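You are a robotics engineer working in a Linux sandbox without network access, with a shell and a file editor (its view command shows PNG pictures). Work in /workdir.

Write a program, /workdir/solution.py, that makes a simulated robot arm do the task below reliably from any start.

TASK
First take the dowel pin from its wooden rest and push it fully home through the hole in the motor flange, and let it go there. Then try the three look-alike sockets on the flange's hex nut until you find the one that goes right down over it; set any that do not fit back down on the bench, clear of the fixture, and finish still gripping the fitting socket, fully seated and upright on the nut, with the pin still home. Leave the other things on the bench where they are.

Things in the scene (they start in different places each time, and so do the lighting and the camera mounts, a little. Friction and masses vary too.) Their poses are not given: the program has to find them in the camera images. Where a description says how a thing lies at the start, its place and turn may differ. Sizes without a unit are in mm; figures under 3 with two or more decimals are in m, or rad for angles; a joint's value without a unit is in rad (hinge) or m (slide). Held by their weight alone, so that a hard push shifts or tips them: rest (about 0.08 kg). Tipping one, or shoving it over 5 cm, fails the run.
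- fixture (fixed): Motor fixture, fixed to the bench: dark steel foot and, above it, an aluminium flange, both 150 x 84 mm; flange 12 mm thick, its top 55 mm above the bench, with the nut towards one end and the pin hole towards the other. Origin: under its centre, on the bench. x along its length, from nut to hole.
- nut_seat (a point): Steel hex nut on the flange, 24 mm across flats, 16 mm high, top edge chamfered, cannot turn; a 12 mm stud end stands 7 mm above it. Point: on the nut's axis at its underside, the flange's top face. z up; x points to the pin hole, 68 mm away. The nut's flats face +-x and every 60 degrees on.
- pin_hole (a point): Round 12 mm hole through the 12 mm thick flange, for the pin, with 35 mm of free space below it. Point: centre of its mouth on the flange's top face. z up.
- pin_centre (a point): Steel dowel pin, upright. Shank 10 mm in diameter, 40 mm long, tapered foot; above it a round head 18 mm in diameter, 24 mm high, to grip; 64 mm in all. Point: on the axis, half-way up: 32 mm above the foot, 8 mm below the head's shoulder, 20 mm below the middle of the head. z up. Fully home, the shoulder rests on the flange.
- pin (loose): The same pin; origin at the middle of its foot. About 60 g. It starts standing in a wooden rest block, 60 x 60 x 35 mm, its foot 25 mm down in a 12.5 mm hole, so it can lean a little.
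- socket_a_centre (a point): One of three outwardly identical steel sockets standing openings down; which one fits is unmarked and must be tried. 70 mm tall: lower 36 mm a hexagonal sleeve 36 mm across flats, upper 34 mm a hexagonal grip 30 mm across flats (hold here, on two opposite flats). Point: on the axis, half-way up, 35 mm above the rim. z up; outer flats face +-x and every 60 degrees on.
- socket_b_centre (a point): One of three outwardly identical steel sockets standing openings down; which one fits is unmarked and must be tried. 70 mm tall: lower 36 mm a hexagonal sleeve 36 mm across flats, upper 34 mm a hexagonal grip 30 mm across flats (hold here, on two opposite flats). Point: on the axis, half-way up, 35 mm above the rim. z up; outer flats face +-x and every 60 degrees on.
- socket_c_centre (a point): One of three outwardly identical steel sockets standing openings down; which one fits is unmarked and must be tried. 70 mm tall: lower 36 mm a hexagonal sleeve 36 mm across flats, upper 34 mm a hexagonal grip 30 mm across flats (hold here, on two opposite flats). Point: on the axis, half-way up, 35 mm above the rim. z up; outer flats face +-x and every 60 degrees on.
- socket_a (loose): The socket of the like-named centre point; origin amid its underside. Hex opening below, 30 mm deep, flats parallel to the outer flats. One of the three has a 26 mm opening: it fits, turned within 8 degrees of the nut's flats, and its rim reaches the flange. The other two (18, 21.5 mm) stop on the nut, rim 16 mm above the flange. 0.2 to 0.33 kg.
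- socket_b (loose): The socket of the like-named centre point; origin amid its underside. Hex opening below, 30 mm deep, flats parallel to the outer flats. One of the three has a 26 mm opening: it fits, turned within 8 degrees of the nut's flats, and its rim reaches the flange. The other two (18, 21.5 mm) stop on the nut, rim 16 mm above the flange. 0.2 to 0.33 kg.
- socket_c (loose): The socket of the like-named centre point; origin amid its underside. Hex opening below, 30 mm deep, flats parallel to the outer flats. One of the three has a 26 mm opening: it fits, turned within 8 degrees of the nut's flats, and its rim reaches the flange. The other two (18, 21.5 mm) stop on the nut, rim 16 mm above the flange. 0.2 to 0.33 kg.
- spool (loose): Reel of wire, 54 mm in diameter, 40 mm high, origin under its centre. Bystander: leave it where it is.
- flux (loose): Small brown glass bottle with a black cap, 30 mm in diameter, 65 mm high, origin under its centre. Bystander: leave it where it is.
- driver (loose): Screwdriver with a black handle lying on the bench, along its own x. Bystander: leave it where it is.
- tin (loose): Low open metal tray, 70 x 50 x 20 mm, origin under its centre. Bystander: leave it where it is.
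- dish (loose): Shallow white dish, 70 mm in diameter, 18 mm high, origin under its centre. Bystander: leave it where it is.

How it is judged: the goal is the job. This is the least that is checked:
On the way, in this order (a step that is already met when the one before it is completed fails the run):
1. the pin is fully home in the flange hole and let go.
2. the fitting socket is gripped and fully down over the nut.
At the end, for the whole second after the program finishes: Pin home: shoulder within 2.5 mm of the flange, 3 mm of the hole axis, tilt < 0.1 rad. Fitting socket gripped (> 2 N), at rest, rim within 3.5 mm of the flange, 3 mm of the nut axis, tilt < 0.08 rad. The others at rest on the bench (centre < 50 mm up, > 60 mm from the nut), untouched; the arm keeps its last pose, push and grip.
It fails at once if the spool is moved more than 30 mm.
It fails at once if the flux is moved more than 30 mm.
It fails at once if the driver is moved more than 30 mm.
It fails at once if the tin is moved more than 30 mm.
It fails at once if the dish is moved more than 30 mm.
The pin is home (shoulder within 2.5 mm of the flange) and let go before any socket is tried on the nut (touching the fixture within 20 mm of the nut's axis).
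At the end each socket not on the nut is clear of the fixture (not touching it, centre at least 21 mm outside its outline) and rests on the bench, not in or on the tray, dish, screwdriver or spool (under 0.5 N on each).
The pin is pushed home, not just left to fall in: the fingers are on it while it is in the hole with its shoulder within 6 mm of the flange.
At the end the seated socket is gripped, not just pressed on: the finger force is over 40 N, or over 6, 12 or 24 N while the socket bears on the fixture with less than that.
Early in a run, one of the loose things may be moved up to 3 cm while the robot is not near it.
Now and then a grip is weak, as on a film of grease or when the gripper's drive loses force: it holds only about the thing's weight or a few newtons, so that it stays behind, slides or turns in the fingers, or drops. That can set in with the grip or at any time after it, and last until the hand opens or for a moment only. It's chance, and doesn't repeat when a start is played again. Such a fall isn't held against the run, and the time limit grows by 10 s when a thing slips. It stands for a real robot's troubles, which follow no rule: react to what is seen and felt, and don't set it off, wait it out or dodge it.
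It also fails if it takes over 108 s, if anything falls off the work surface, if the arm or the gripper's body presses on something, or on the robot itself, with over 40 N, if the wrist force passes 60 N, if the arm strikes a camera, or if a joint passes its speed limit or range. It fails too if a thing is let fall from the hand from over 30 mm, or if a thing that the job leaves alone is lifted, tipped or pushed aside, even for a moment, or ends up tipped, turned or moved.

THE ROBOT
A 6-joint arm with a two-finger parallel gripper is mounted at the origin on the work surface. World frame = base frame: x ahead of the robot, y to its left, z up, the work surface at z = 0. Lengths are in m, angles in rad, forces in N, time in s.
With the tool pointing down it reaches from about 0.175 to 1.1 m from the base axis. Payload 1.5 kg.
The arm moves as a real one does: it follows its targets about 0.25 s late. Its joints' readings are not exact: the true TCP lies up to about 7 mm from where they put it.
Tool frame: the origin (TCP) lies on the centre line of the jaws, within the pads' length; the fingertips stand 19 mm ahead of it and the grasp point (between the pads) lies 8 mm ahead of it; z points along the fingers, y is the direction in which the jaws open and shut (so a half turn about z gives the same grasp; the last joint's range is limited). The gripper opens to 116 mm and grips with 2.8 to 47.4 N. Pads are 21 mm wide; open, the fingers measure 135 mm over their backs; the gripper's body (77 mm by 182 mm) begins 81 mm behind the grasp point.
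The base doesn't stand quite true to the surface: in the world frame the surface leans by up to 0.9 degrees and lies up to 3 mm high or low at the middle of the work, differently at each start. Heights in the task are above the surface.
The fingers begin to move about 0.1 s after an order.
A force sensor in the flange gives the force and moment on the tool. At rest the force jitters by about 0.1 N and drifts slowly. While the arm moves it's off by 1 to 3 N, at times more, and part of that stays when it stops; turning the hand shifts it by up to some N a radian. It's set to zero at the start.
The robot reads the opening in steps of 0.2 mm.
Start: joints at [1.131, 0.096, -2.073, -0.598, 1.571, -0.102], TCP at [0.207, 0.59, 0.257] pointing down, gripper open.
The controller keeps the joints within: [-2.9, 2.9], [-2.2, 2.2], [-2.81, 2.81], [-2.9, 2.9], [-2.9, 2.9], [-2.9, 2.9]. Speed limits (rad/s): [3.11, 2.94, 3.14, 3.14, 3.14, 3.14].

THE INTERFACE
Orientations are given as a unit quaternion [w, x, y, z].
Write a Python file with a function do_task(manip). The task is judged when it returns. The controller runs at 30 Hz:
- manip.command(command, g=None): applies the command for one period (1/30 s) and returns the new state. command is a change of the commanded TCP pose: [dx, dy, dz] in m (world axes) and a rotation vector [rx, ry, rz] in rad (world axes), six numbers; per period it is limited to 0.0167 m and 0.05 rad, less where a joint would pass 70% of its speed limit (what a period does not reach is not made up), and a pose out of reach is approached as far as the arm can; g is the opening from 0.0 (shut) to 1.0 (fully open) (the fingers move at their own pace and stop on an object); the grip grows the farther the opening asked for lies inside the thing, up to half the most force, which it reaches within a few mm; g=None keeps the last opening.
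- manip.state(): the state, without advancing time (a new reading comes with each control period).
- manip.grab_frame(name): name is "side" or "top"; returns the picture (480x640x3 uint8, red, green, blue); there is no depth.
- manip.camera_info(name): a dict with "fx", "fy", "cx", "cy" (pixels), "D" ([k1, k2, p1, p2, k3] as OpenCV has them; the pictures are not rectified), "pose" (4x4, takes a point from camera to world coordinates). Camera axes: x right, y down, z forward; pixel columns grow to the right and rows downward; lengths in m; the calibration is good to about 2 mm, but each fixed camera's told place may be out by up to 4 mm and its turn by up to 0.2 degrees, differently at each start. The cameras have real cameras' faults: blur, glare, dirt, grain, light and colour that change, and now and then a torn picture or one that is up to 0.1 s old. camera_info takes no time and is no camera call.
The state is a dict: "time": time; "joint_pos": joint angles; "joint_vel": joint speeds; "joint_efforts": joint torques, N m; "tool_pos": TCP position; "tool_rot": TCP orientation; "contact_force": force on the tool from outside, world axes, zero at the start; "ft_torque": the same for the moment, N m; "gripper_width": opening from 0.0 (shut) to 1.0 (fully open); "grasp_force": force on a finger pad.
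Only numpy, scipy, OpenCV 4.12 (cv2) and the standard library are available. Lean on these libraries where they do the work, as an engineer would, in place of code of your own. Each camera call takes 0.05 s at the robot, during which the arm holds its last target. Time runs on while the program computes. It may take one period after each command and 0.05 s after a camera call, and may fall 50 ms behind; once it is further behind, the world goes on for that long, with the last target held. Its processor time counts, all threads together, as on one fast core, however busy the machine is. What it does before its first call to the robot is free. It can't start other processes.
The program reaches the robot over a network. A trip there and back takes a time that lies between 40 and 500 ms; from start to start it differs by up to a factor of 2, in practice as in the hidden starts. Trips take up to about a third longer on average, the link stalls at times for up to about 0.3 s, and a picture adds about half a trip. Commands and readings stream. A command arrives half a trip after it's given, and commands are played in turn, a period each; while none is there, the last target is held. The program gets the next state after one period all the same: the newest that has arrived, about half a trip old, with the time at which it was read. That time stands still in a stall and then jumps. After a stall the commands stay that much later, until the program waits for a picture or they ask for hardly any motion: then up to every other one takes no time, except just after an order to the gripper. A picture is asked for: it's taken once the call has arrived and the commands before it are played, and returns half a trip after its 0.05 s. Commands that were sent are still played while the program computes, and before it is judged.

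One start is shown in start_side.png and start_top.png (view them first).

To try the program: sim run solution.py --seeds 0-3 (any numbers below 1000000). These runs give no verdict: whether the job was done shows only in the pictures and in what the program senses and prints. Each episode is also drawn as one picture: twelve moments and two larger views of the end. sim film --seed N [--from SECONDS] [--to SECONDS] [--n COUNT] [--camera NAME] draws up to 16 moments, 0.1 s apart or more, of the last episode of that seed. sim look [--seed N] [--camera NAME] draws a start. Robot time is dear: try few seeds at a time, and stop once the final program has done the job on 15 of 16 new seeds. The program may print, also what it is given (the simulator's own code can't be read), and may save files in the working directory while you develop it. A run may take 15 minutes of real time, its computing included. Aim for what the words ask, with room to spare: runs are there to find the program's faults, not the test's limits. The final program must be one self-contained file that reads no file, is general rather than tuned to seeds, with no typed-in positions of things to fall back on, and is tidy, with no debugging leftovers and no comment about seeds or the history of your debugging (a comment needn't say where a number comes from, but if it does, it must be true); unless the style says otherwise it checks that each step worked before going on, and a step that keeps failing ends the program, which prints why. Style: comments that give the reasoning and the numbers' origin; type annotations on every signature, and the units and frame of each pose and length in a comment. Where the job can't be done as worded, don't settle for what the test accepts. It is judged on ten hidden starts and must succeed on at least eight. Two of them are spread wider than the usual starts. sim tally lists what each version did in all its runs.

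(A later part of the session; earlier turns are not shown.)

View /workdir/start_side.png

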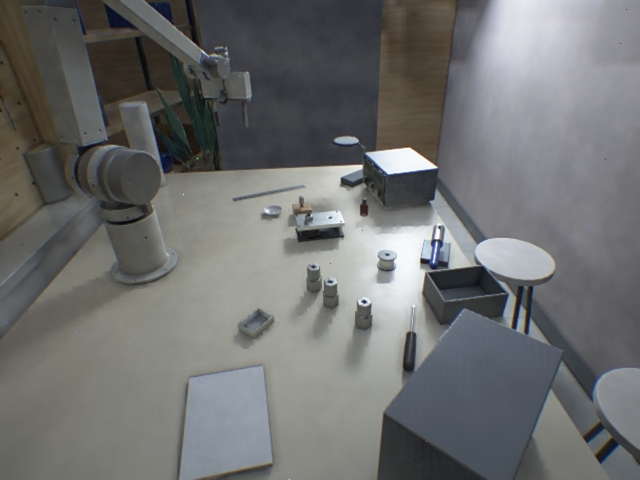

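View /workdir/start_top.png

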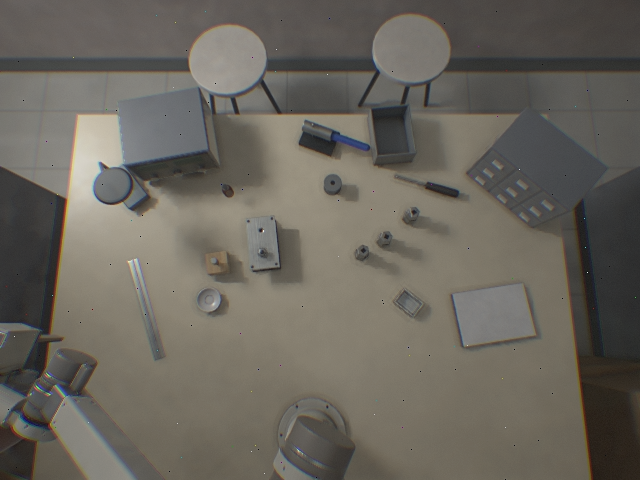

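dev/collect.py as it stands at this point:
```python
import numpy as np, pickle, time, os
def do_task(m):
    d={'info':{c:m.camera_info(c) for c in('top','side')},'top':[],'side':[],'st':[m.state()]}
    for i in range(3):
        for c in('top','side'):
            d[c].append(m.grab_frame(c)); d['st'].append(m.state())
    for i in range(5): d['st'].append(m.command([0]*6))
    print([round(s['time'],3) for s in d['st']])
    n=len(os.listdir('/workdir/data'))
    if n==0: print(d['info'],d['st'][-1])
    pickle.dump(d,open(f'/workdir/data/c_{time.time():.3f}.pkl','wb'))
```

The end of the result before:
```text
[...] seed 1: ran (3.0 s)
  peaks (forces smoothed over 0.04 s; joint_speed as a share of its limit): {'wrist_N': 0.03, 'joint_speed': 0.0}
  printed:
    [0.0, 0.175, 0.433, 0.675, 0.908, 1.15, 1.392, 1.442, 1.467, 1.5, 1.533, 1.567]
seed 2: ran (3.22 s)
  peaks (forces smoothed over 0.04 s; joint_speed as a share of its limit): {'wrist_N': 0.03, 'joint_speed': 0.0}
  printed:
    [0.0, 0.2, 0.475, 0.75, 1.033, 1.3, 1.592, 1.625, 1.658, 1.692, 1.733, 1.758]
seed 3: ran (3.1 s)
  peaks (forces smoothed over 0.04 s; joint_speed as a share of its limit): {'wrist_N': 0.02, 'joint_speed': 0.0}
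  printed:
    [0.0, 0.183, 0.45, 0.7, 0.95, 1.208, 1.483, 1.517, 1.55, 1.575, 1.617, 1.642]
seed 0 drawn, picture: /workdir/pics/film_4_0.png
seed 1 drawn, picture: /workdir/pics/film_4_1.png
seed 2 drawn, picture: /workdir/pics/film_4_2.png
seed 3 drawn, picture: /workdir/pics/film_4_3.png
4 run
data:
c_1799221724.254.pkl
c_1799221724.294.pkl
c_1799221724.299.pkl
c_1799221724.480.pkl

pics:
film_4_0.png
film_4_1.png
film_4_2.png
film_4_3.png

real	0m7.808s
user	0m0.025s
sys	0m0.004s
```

```bash
cd /workdir; sim run dev/collect.py --seeds 4-27 | grep -A0 '^    \[' ; python3 - <<'E'
import glob,pickle,cv2,numpy as np,os
L={s:cv2.imread(f'looks/top_{s}.png')[...,::-1].astype(float) for s in range(48)}
def f(a):
    g=cv2.GaussianBlur(a.mean(2),(0,0),1.5);g=g-cv2.GaussianBlur(g,(0,0),6);return g/np.linalg.norm(g)
F={s:f(L[s]) for s in L}
for p in sorted(glob.glob('data/c_*.pkl')):
    d=pickle.load(open(p,'rb')); a=f(d['top'][0].astype(float))
    s=max(F,key=lambda s:(F[s]*a).sum()); os.rename(p,f'data/s{s}.pkl')
    print(s,round((F[s]*a).sum(),2),d['info']['top']['pose'][:3,3].round(3),d['info']['top']['fx'],d['info']['side']['pose'][:3,3].round(3))
E
```

```text
    [0.0, 0.233, 0.533, 0.825, 1.117, 1.408, 1.7, 1.742, 1.767, 1.808, 1.833, 1.858]
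--
    [0.0, 0.208, 0.475, 0.775, 1.067, 1.367, 1.65, 1.683, 1.717, 1.75, 1.783, 1.817]
--
    [0.0, 0.158, 0.358, 0.575, 0.783, 0.95, 1.342, 1.375, 1.408, 1.433, 1.475, 1.508]
--
    [0.0, 0.15, 0.35, 0.55, 0.75, 0.95, 1.15, 1.183, 1.217, 1.25, 1.283, 1.317]
--
    [0.0, 0.217, 0.492, 0.758, 1.033, 1.3, 1.575, 1.608, 1.642, 1.675, 1.717, 1.742]
--
    [0.0, 0.183, 0.433, 0.692, 0.967, 1.233, 1.492, 1.525, 1.558, 1.592, 1.625, 1.658]
--
    [0.0, 0.175, 0.433, 0.675, 0.908, 1.242, 1.475, 1.508, 1.542, 1.575, 1.608, 1.642]
--
    [0.0, 0.158, 0.358, 0.567, 0.767, 0.967, 1.167, 1.2, 1.233, 1.267, 1.3, 1.333]
--
    [0.0, 0.167, 0.4, 0.617, 0.842, 1.075, 1.3, 1.333, 1.367, 1.4, 1.425, 1.467]
--
    [0.0, 0.217, 0.517, 0.825, 1.133, 1.425, 1.733, 1.758, 1.792, 1.833, 1.867, 1.9]
--
    [0.0, 0.175, 0.4, 0.633, 0.85, 1.075, 1.308, 1.342, 1.375, 1.408, 1.442, 1.475]
--
    [0.0, 0.15, 0.358, 0.558, 0.758, 0.967, 1.167, 1.2, 1.233, 1.267, 1.3, 1.333]
--
    [0.0, 0.25, 0.55, 0.892, 1.225, 1.533, 1.867, 1.9, 1.933, 1.967, 1.992, 2.033]
--
    [0.0, 0.192, 0.467, 0.725, 0.992, 1.258, 1.533, 1.567, 1.592, 1.633, 1.667, 1.7]
--
    [0.0, 0.217, 0.5, 0.808, 1.125, 1.425, 1.725, 1.742, 1.783, 1.817, 1.85, 1.883]
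--
    [0.0, 0.183, 0.442, 0.7, 0.95, 1.217, 1.483, 1.517, 1.55, 1.583, 1.608, 1.65]
--
    [0.0, 0.242, 0.558, 0.867, 1.158, 1.5, 1.817, 1.842, 1.883, 1.917, 1.942, 1.983]
--
    [0.0, 0.158, 0.358, 0.567, 0.775, 0.983, 1.192, 1.225, 1.25, 1.292, 1.317, 1.358]
--
    [0.0, 0.2, 0.458, 0.733, 1.0, 1.267, 1.525, 1.567, 1.6, 1.617, 1.667, 1.7]
--
    [0.0, 0.25, 0.575, 0.917, 1.25, 1.583, 1.925, 1.95, 1.992, 2.017, 2.058, 2.083]
--
    [0.0, 0.225, 0.508, 0.808, 1.1, 1.383, 1.667, 1.708, 1.725, 1.767, 1.808, 1.842]
--
    [0.0, 0.233, 0.567, 0.892, 1.217, 1.542, 1.867, 1.9, 1.925, 1.975, 2.0, 2.033]
--
    [0.0, 0.217, 0.533, 0.825, 1.15, 1.475, 1.775, 1.808, 1.842, 1.875, 1.892, 1.942]
--
    [0.0, 0.225, 0.542, 0.858, 1.175, 1.5, 1.808, 1.85, 1.883, 1.917, 1.95, 1.975]
0 1.0 [ 0.309 -0.024  1.188] 412.17999999999995 [ 0.473 -0.993  0.65 ]
3 1.0 [ 0.299 -0.009  1.207] 412.17999999999995 [ 0.443 -0.969  0.648]
2 0.98 [3.00e-01 1.00e-03 1.21e+00] 412.17999999999995 [ 0.467 -0.978  0.68 ]
1 1.0 [ 0.309 -0.003  1.21 ] 412.17999999999995 [ 0.481 -0.973  0.671]
7 1.0 [ 0.283 -0.027  1.191] 412.17999999999995 [ 0.451 -1.001  0.664]
6 0.99 [ 0.344 -0.022  1.204] 412.17999999999995 [ 0.481 -0.991  0.668]
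4 1.0 [ 0.305 -0.014  1.217] 412.17999999999995 [ 0.494 -0.998  0.69 ]
5 1.0 [ 0.303 -0.007  1.198] 412.17999999999995 [ 0.457 -0.985  0.661]
9 0.99 [3.140e-01 1.000e-03 1.213e+00] 412.17999999999995 [ 0.494 -0.968  0.684]
11 0.97 [ 0.294 -0.006  1.214] 412.17999999999995 [ 0.475 -0.986  0.698]
10 1.0 [ 0.342 -0.019  1.221] 412.17999999999995 [ 0.497 -0.975  0.69 ]
8 0.99 [0.331 0.007 1.203] 412.17999999999995 [ 0.492 -0.984  0.694]
12 1.0 [0.302 0.011 1.2  ] 412.17999999999995 [ 0.45  -0.965  0.694]
14 0.99 [3.160e-01 1.000e-03 1.203e+00] 412.17999999999995 [ 0.46  -0.987  0.679]
13 0.99 [ 0.338 -0.012  1.215] 412.17999999999995 [ 0.466 -0.984  0.681]
15 1.0 [ 0.296 -0.013  1.209] 412.17999999999995 [ 0.466 -0.985  0.672]
17 1.0 [ 0.328 -0.007  1.198] 412.17999999999995 [ 0.468 -1.004  0.647]
16 0.99 [ 0.308 -0.019  1.212] 412.17999999999995 [ 0.492 -0.994  0.669]
19 1.0 [ 0.315 -0.022  1.205] 412.17999999999995 [ 0.465 -0.994  0.672]
18 1.0 [ 0.298 -0.024  1.211] 412.17999999999995 [ 0.454 -0.981  0.688]
20 0.98 [0.314 0.024 1.211] 412.17999999999995 [ 0.456 -0.992  0.675]
21 1.0 [0.341 0.02  1.199] 412.17999999999995 [ 0.476 -0.97   0.683]
22 0.97 [ 0.306 -0.01   1.184] 412.17999999999995 [ 0.475 -0.984  0.678]
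23 1.0 [0.309 0.011 1.222] 412.17999999999995 [ 0.454 -0.986  0.695]
24 1.0 [ 0.304 -0.     1.2  ] 412.17999999999995 [ 0.478 -0.987  0.655]
26 1.0 [0.334 0.015 1.215] 412.17999999999995 [ 0.46  -0.969  0.686]
25 1.0 [ 0.315 -0.014  1.219] 412.17999999999995 [ 0.485 -0.986  0.696]
27 1.0 [ 0.291 -0.     1.214] 412.17999999999995 [ 0.447 -0.996  0.65 ]
```

```bash
cd /workdir; cat > dev/common.py <<'E'
import pickle,cv2,numpy as np
def load(s): return pickle.load(open(f'/workdir/data/s{s}.pkl','rb'))
def tile(ims,n):
    while len(ims)%n: ims.append(np.zeros_like(ims[0]))
    return np.vstack([np.hstack(ims[i:i+n]) for i in range(0,len(ims),n)])
def save(p,im): cv2.imwrite(p,np.ascontiguousarray(np.clip(im,0,255).astype(np.uint8)[...,::-1]))
E
cd dev; python3 - <<'E'
from common import *
for c,(x,y,w,h) in {'top':(160,140,330,190),'side':(200,170,250,210)}.items():
  for k,ss in enumerate([(0,1,2,6,9,11),(12,14,17,20,22,25)]):
    ims=[]
    for s in ss:
        d=load(s); a=np.mean(d[c],0)[y:y+h,x:x+w]; a=a*150/np.median(a)
        ims.append(cv2.resize(a,None,fx=3,fy=3,interpolation=cv2.INTER_CUBIC))
    save(f'/tmp/{c}{k}.png',tile(ims,2))
d=load(2)
print([np.abs(d['top'][i].astype(int)-d['top'][0]).mean() for i in range(3)])
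E
```

View /tmp/top0.png

View /tmp/side0.png

View /tmp/top1.png

```text
[np.float64(0.0), np.float64(5.962860243055555), np.float64(5.5259396701388885)]
```

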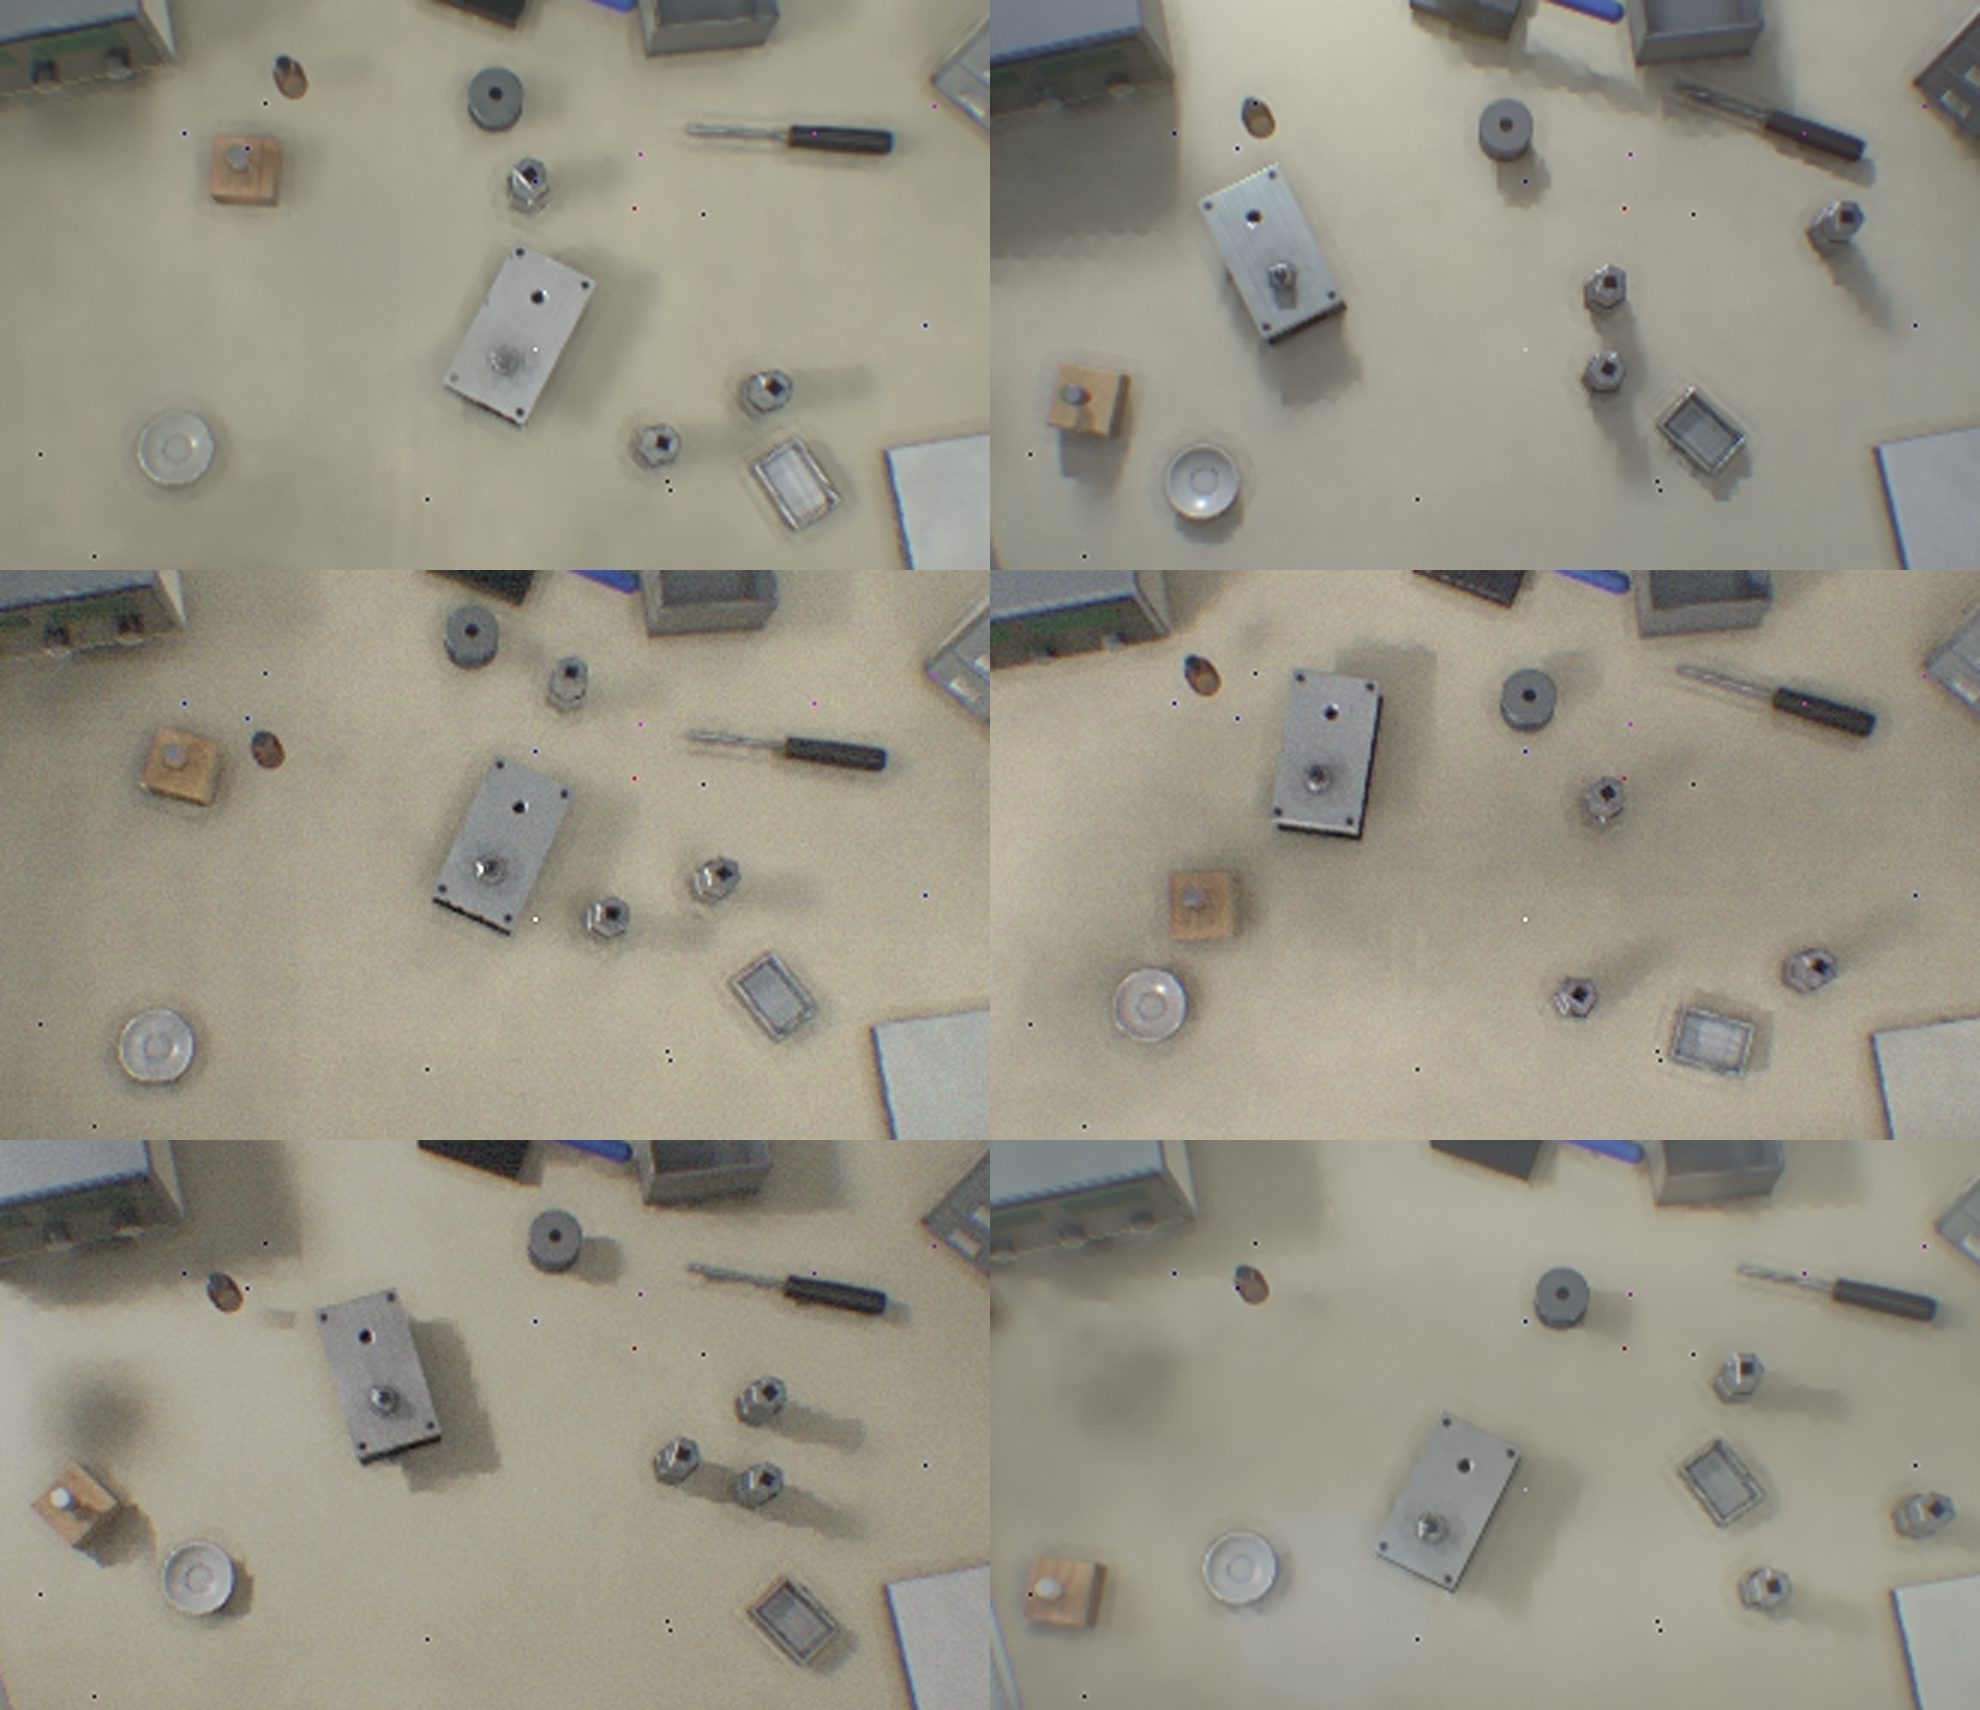

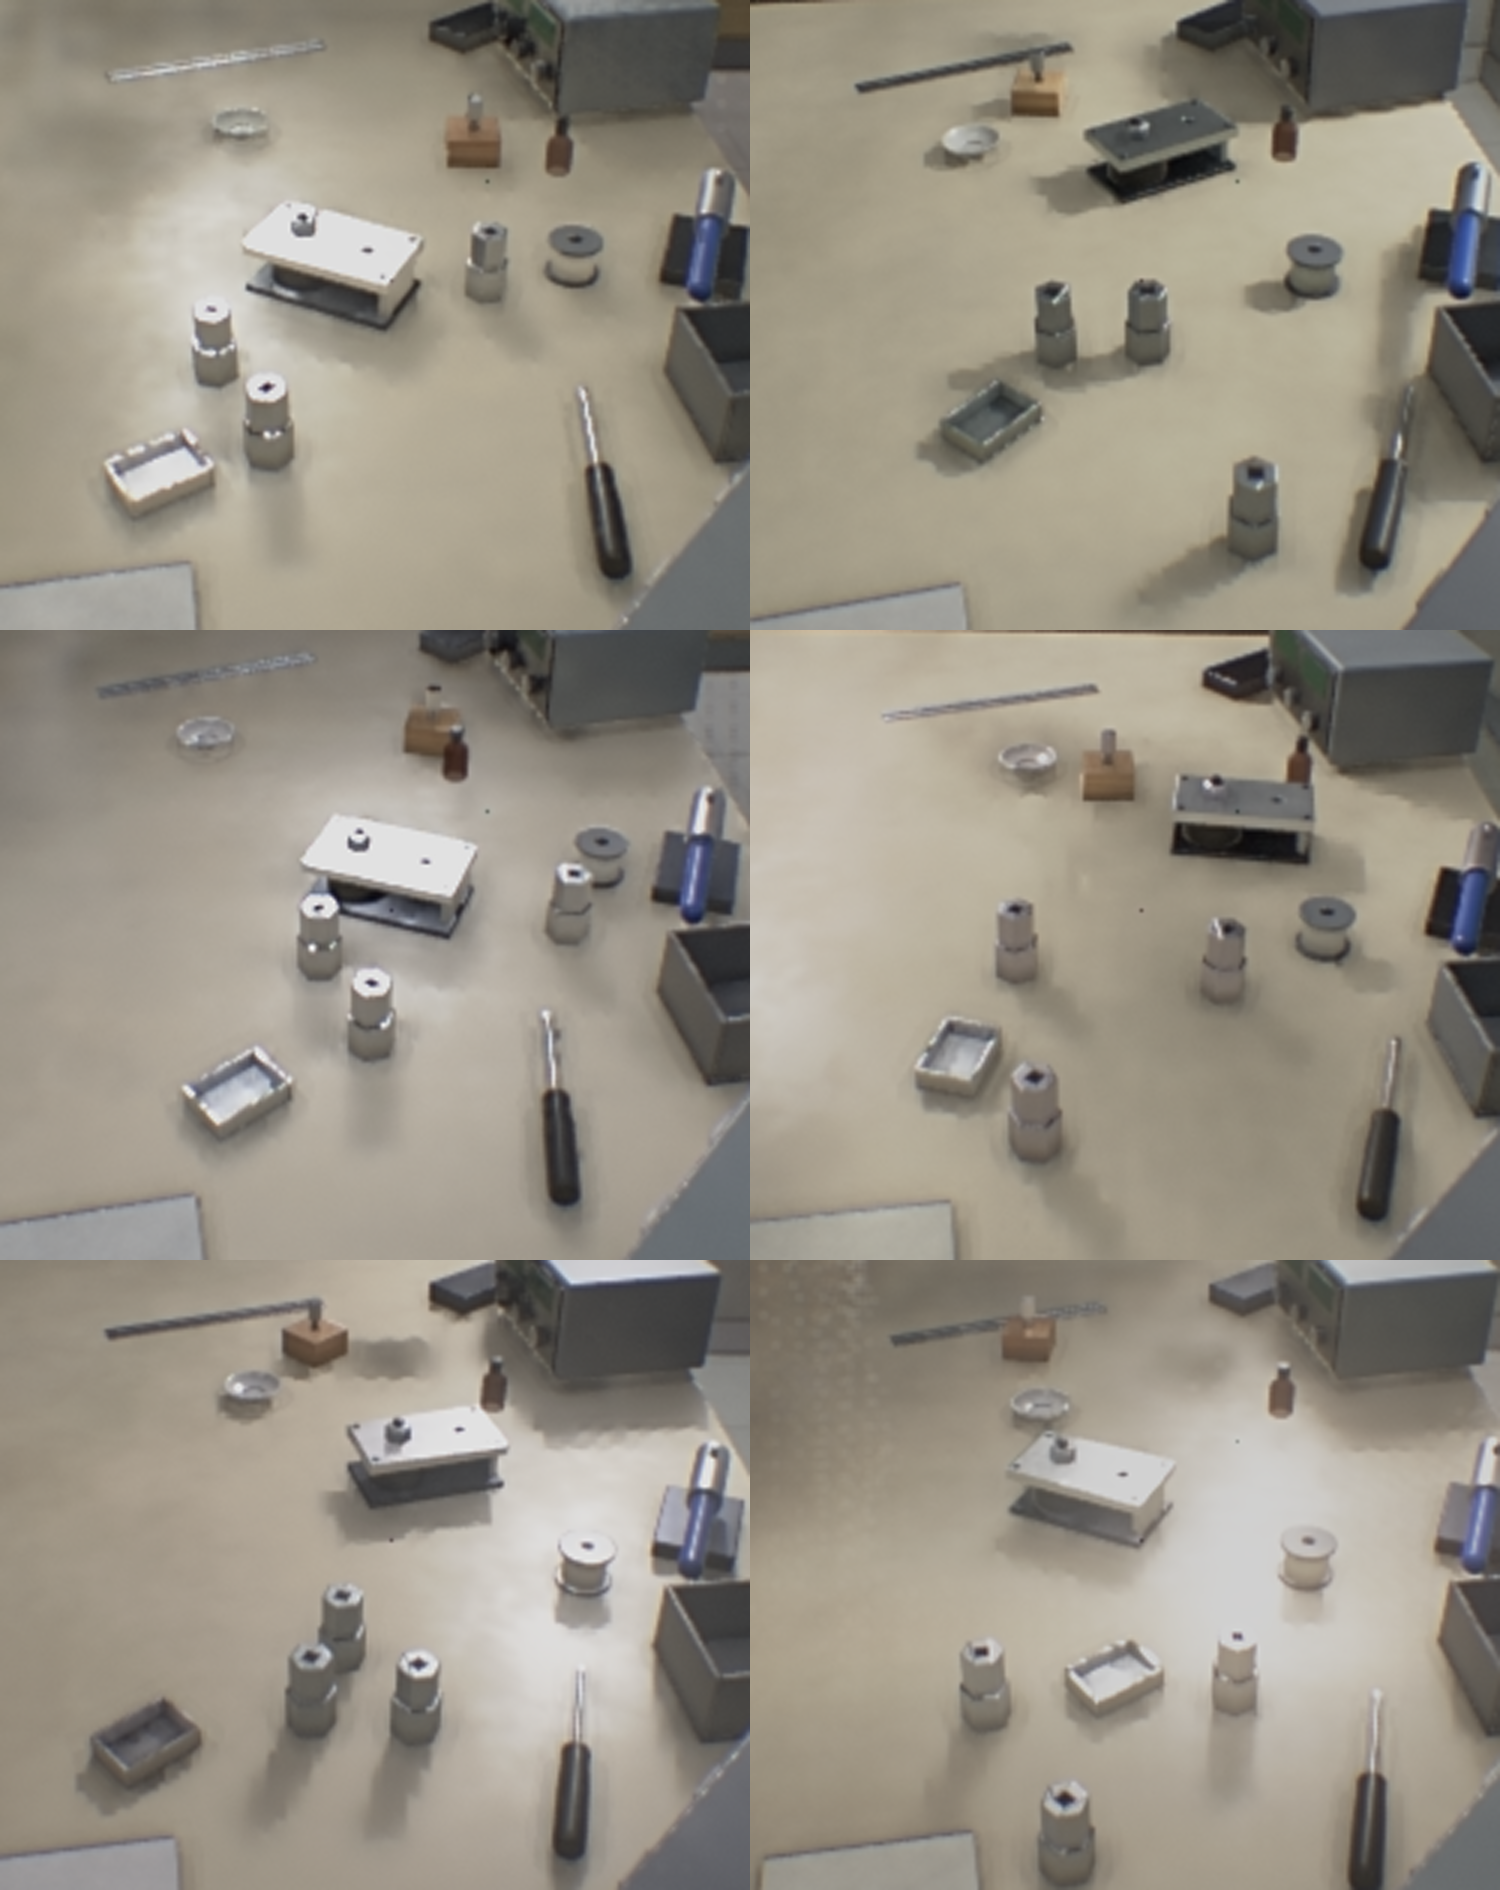

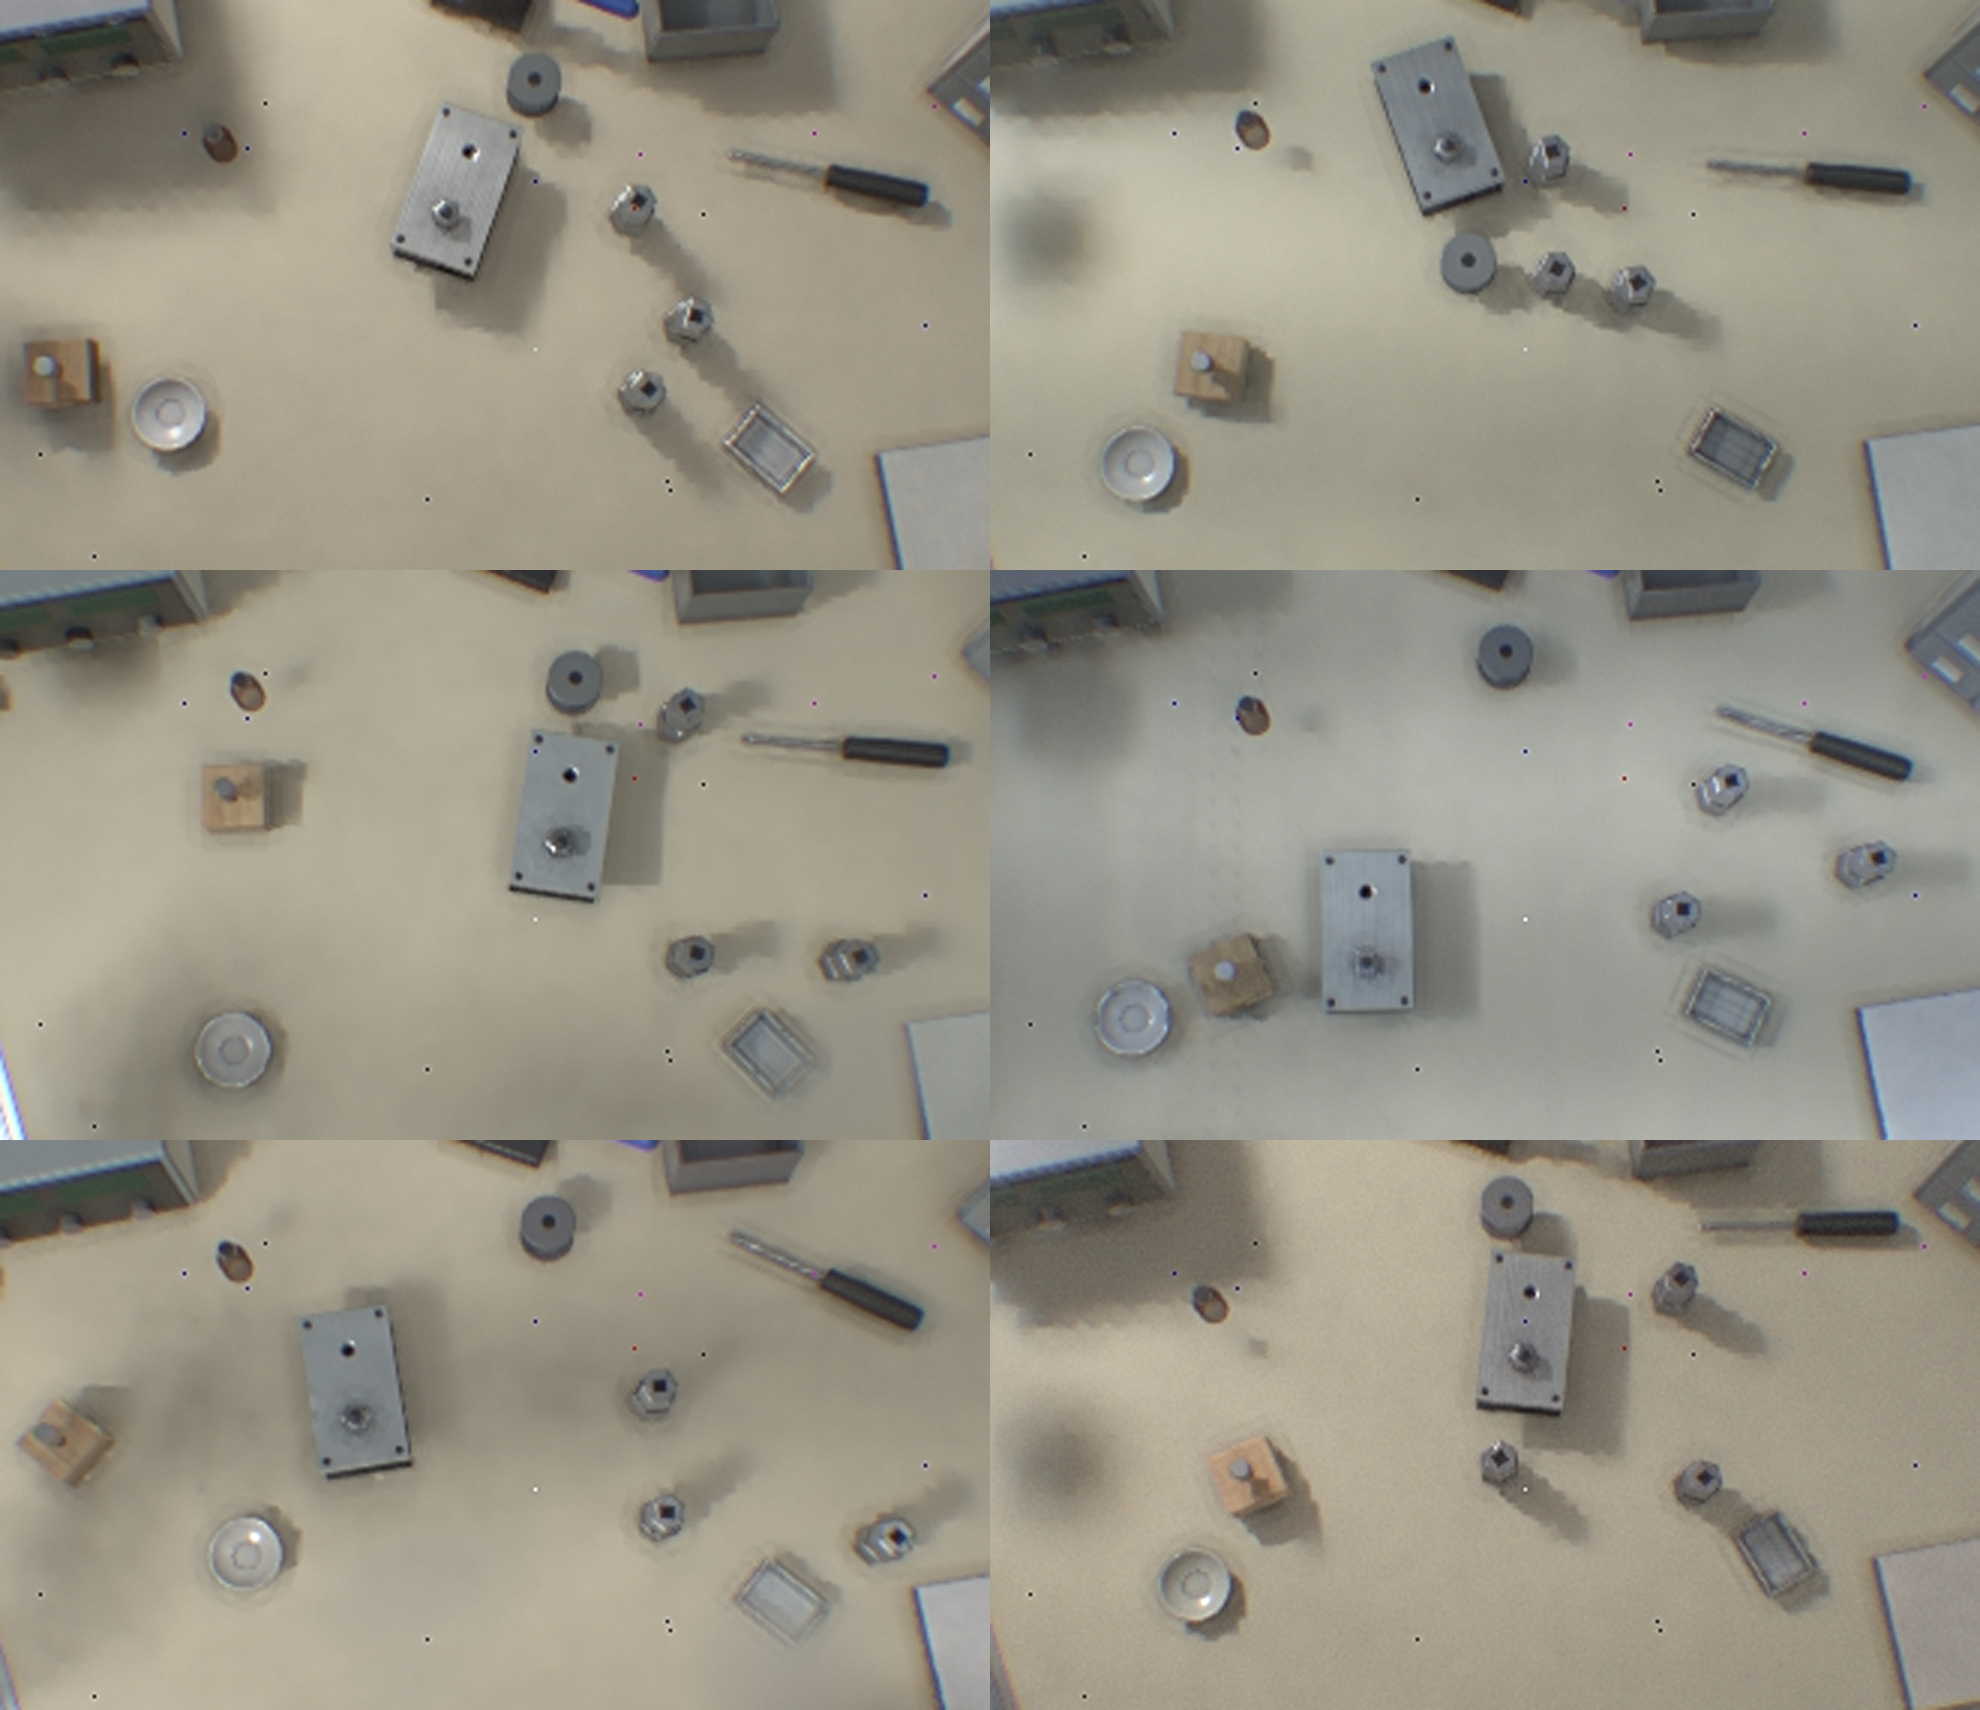

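```bash
cd /workdir/dev; cat > vis0.py <<'E'
import numpy as np, cv2
from scipy import ndimage, optimize
class Camera:
    def __init__(s,info):
        s.K=np.array([[info['fx'],0,info['cx']],[0,info['fy'],info['cy']],[0,0,1.]]); s.D=np.asarray(info['D'],float)
        T=np.asarray(info['pose']); s.R=T[:3,:3]; s.c=T[:3,3]
    def project(s,p):
        q=(p-s.c)@s.R; x=q[...,0]/q[...,2]; y=q[...,1]/q[...,2]
        k1,k2,p1,p2,k3=s.D; r=x*x+y*y; f=1+r*(k1+r*(k2+r*k3))
        return np.stack([s.K[0,0]*(x*f+2*p1*x*y+p2*(r+2*x*x))+s.K[0,2], s.K[1,1]*(y*f+p1*(r+2*y*y)+2*p2*x*y)+s.K[1,2]],-1)
def clean(frames):
    a=np.median(np.array(frames,np.float32),0) if len(frames)>2 else np.mean(np.array(frames,np.float32),0)
    ring=np.ones((3,3),np.uint8); ring[1,1]=0
    hi=cv2.dilate(a,ring); lo=cv2.erode(a,ring); med=cv2.medianBlur(a,3)
    bad=((a>hi+0.25*hi+8)|(a<0.6*lo-4)).any(2)
    a[bad]=med[bad]; return a
def plan(cam,im,z,x0,y0,nx,ny,res):
    X,Y=np.meshgrid(x0+res*np.arange(nx),y0+res*np.arange(ny))
    uv=cam.project(np.stack([X,Y,np.full_like(X,z)],-1)).astype(np.float32)
    return cv2.remap(im,uv,None,cv2.INTER_CUBIC,borderMode=cv2.BORDER_REPLICATE)
def rot(a): return np.array([[np.cos(a),-np.sin(a)],[np.sin(a),np.cos(a)]])
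MARKS=np.array([[.034,0],[.066,.033],[.066,-.033],[-.066,.033],[-.066,-.033]])
def fixture(cam,im):
    res=.0015; o=np.array([.2,-.5])
    g=np.log(plan(cam,im.mean(2),.055,*o,440,667,res).clip(1)+5)
    b=cv2.GaussianBlur(g,(0,0),1.2)
    spot=cv2.morphologyEx(b,cv2.MORPH_BLACKHAT,cv2.getStructuringElement(cv2.MORPH_ELLIPSE,(11,11)))
    dog=cv2.GaussianBlur(g,(0,0),3.5)-cv2.GaussianBlur(g,(0,0),1.5)
    spot=np.minimum(spot,2.5*dog).clip(0)
    pk=np.argwhere((spot==cv2.dilate(spot,np.ones((7,7))))&(spot>.08))[:,::-1]
    yaws=np.radians(np.arange(0,360,1.5)); wide=cv2.dilate(spot,np.ones((3,3)))
    off=np.array([(MARKS-MARKS[0])@rot(a).T for a in yaws])/res
    P=np.rint(pk[:,None,None]+off[None]).astype(int)
    v=np.sqrt(wide[P[...,1].clip(0,666),P[...,0].clip(0,439)].clip(0,.35))
    sc=v.sum(-1)+v.min(-1)
    i,j=np.unravel_index(sc.argmax(),sc.shape)
    pts=[]
    for p in P[i,j]:
        w=dog[p[1]-4:p[1]+5,p[0]-4:p[0]+5]; w=(w-.5*w.max()).clip(0)
        pts.append((np.array(ndimage.center_of_mass(w))[::-1]+p-4)*res+o)
    pts=np.array(pts); c=pts[1:].mean(0); A=pts[1:]-c; M=MARKS[1:]
    yaw=np.arctan2((M[:,0]*A[:,1]-M[:,1]*A[:,0]).sum(),(M*A).sum())
    second=np.sort(sc.max(1))[-2]
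    return c,yaw,(pts-c)@rot(yaw),sc.max(),second
E
python3 - <<'E'
from common import *; from vis0 import *
import time
np.set_printoptions(precision=1,suppress=True,linewidth=200)
L=[];A=[]
for s in range(28):
    d=load(s); cam=Camera(d['info']['top']); t=time.time(); im=clean(d['top']); c,yaw,loc,a,b=fixture(cam,im)
    print(s,(c*1e3),round(np.degrees(yaw),1),(loc*1e3).ravel(),round(a,2),round(b,2),round(time.time()-t,2)); L.append(loc)
    X,Y=np.meshgrid(np.arange(-90,90,.25),np.arange(-55,55,.25)); P=np.stack([X,Y],-1)/1e3@rot(yaw).T+c
    uv=cam.project(np.dstack([P,np.full_like(X,.055)])).astype(np.float32); w=cv2.remap(im,uv,None,cv2.INTER_CUBIC); A.append(w*150/w.mean())
print(np.median(L,0)*1e3,np.std(L,0)*1e3); save('/tmp/a.png',np.mean(A,0))
E
```

View /tmp/a.png

```text
0 [490.2 -55. ] -27.8 [ 35.4  -0.   66.6  34.2  66.4 -34.1 -66.4  34.  -66.6 -34. ] 3.3 2.98 0.08
1 [571.3 185.7] 25.7 [ 36.2  -0.5  65.8  33.9  66.  -33.9 -65.8  34.2 -66.1 -34.2] 3.55 2.26 0.06
2 [550.6 -39.1] -23.5 [ 35.4   0.4  66.8  34.1  66.  -34.  -66.4  33.9 -66.4 -34.1] 3.55 3.14 0.07
3 [521.1  22.4] 4.7 [ 35.8   0.4  66.6  33.7  66.7 -33.7 -66.5  33.8 -66.9 -33.9] 3.55 2.36 0.07
4 [527.3 144. ] -24.3 [ 35.9  -0.4  66.1  33.7  66.6 -34.  -66.6  34.  -66.1 -33.7] 3.55 2.94 0.06
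5 [607.5  85.3] -12.5 [ 36.    1.   66.1  33.9  66.4 -34.  -66.2  33.7 -66.3 -33.7] 3.55 2.95 0.06
6 [640.4 121.2] -7.1 [ 34.9  -0.6  66.5  34.   66.5 -34.1 -66.7  34.2 -66.3 -34.1] 3.55 2.45 0.07
7 [590.9  16.4] -15.7 [ 35.9   0.1  66.8  33.9  66.6 -33.8 -66.6  34.2 -66.8 -34.3] 3.55 2.25 0.06
8 [524.1   4.1] 16.4 [ 35.4   0.1  66.7  34.   66.3 -33.9 -66.5  33.9 -66.5 -34. ] 3.55 3.51 0.05
9 [597.   86.6] 15.7 [ 36.1   1.2  66.1  34.   66.5 -34.1 -66.3  33.8 -66.2 -33.7] 3.55 2.4 0.07
10 [539.5  50.1] -20.4 [ 35.2  -0.3  66.7  34.1  66.  -34.  -66.5  34.1 -66.2 -34.2] 3.55 2.54 0.07
11 [459.  26.] -26.8 [ 35.9  -0.1  66.3  34.2  66.6 -34.1 -66.2  33.9 -66.7 -34. ] 3.52 3.12 0.05
12 [628.1   7.3] -18.5 [ 35.5   1.5  66.6  34.2  66.6 -34.2 -66.6  33.7 -66.6 -33.7] 3.55 3.13 0.05
13 [586.4  85.2] -13.8 [ 36.    0.2  66.   34.   66.5 -34.2 -66.5  34.1 -66.1 -33.9] 3.55 2.75 0.06
14 [672.  20.] 20.8 [ 35.2   1.   66.4  34.   67.1 -34.3 -66.9  33.9 -66.7 -33.7] 3.55 2.49 0.05
15 [673.5  87.1] -26.1 [ 35.3   0.5  66.3  33.9  66.1 -33.8 -66.1  33.7 -66.3 -33.8] 3.55 2.55 0.06
16 [584.6 -24.3] -8.8 [ 35.7   1.   66.4  34.   66.8 -34.1 -66.6  33.8 -66.7 -33.8] 3.55 2.68 0.06
17 [563.9 -67.7] -7.5 [ 35.1   0.6  66.6  34.   66.4 -33.9 -66.2  34.  -66.7 -34.2] 3.55 2.35 0.05
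18 [584.7 125.1] -23.9 [ 35.2   0.4  66.7  33.9  66.4 -33.9 -66.7  33.8 -66.4 -33.8] 3.55 2.7 0.07
19 [455.1   3.1] -25.1 [ 35.7   0.4  66.5  33.8  66.  -33.8 -66.4  33.8 -66.2 -33.9] 3.55 2.92 0.06
20 [449.   71.5] 1.4 [ 36.4   0.6  66.5  34.1  66.7 -34.1 -66.6  33.9 -66.6 -33.9] 3.55 3.38 0.06
21 [508.4 146.4] -23.8 [ 35.7   0.1  66.7  33.8  66.6 -33.9 -66.8  34.  -66.5 -33.9] 3.55 2.88 0.07
22 [566.9 121.1] 8.6 [ 34.9  -0.5  66.4  33.9  66.1 -33.9 -66.4  33.9 -66.1 -33.8] 3.55 2.49 0.06
23 [493.8  53.2] -22.4 [ 35.9   0.2  66.9  34.   66.5 -33.9 -66.6  33.7 -66.7 -33.9] 3.55 2.23 0.07
24 [606.7 152.8] 0.5 [ 35.2  -0.1  66.8  34.2  66.8 -34.1 -66.6  34.1 -67.  -34.2] 3.55 2.36 0.06
25 [603.3 -68.8] -7.6 [ 35.3   1.1  66.1  33.9  66.  -34.  -66.3  34.  -65.7 -33.8] 3.55 2.15 0.07
26 [475.7  52.1] -168.1 [ 30.5   0.9  65.9  33.7  66.3 -33.8 -66.1  34.  -66.1 -33.9] 3.55 3.55 0.07
27 [616.8  31.6] -10.0 [ 35.5   0.4  67.2  34.3  66.7 -34.2 -67.   34.2 -66.9 -34.3] 3.55 2.07 0.06
[[ 35.5   0.4]
 [ 66.5  34. ]
 [ 66.5 -34. ]
 [-66.5  33.9]
 [-66.4 -33.9]] [[1.  0.5]
 [0.3 0.1]
 [0.3 0.2]
 [0.3 0.1]
 [0.3 0.2]]
```

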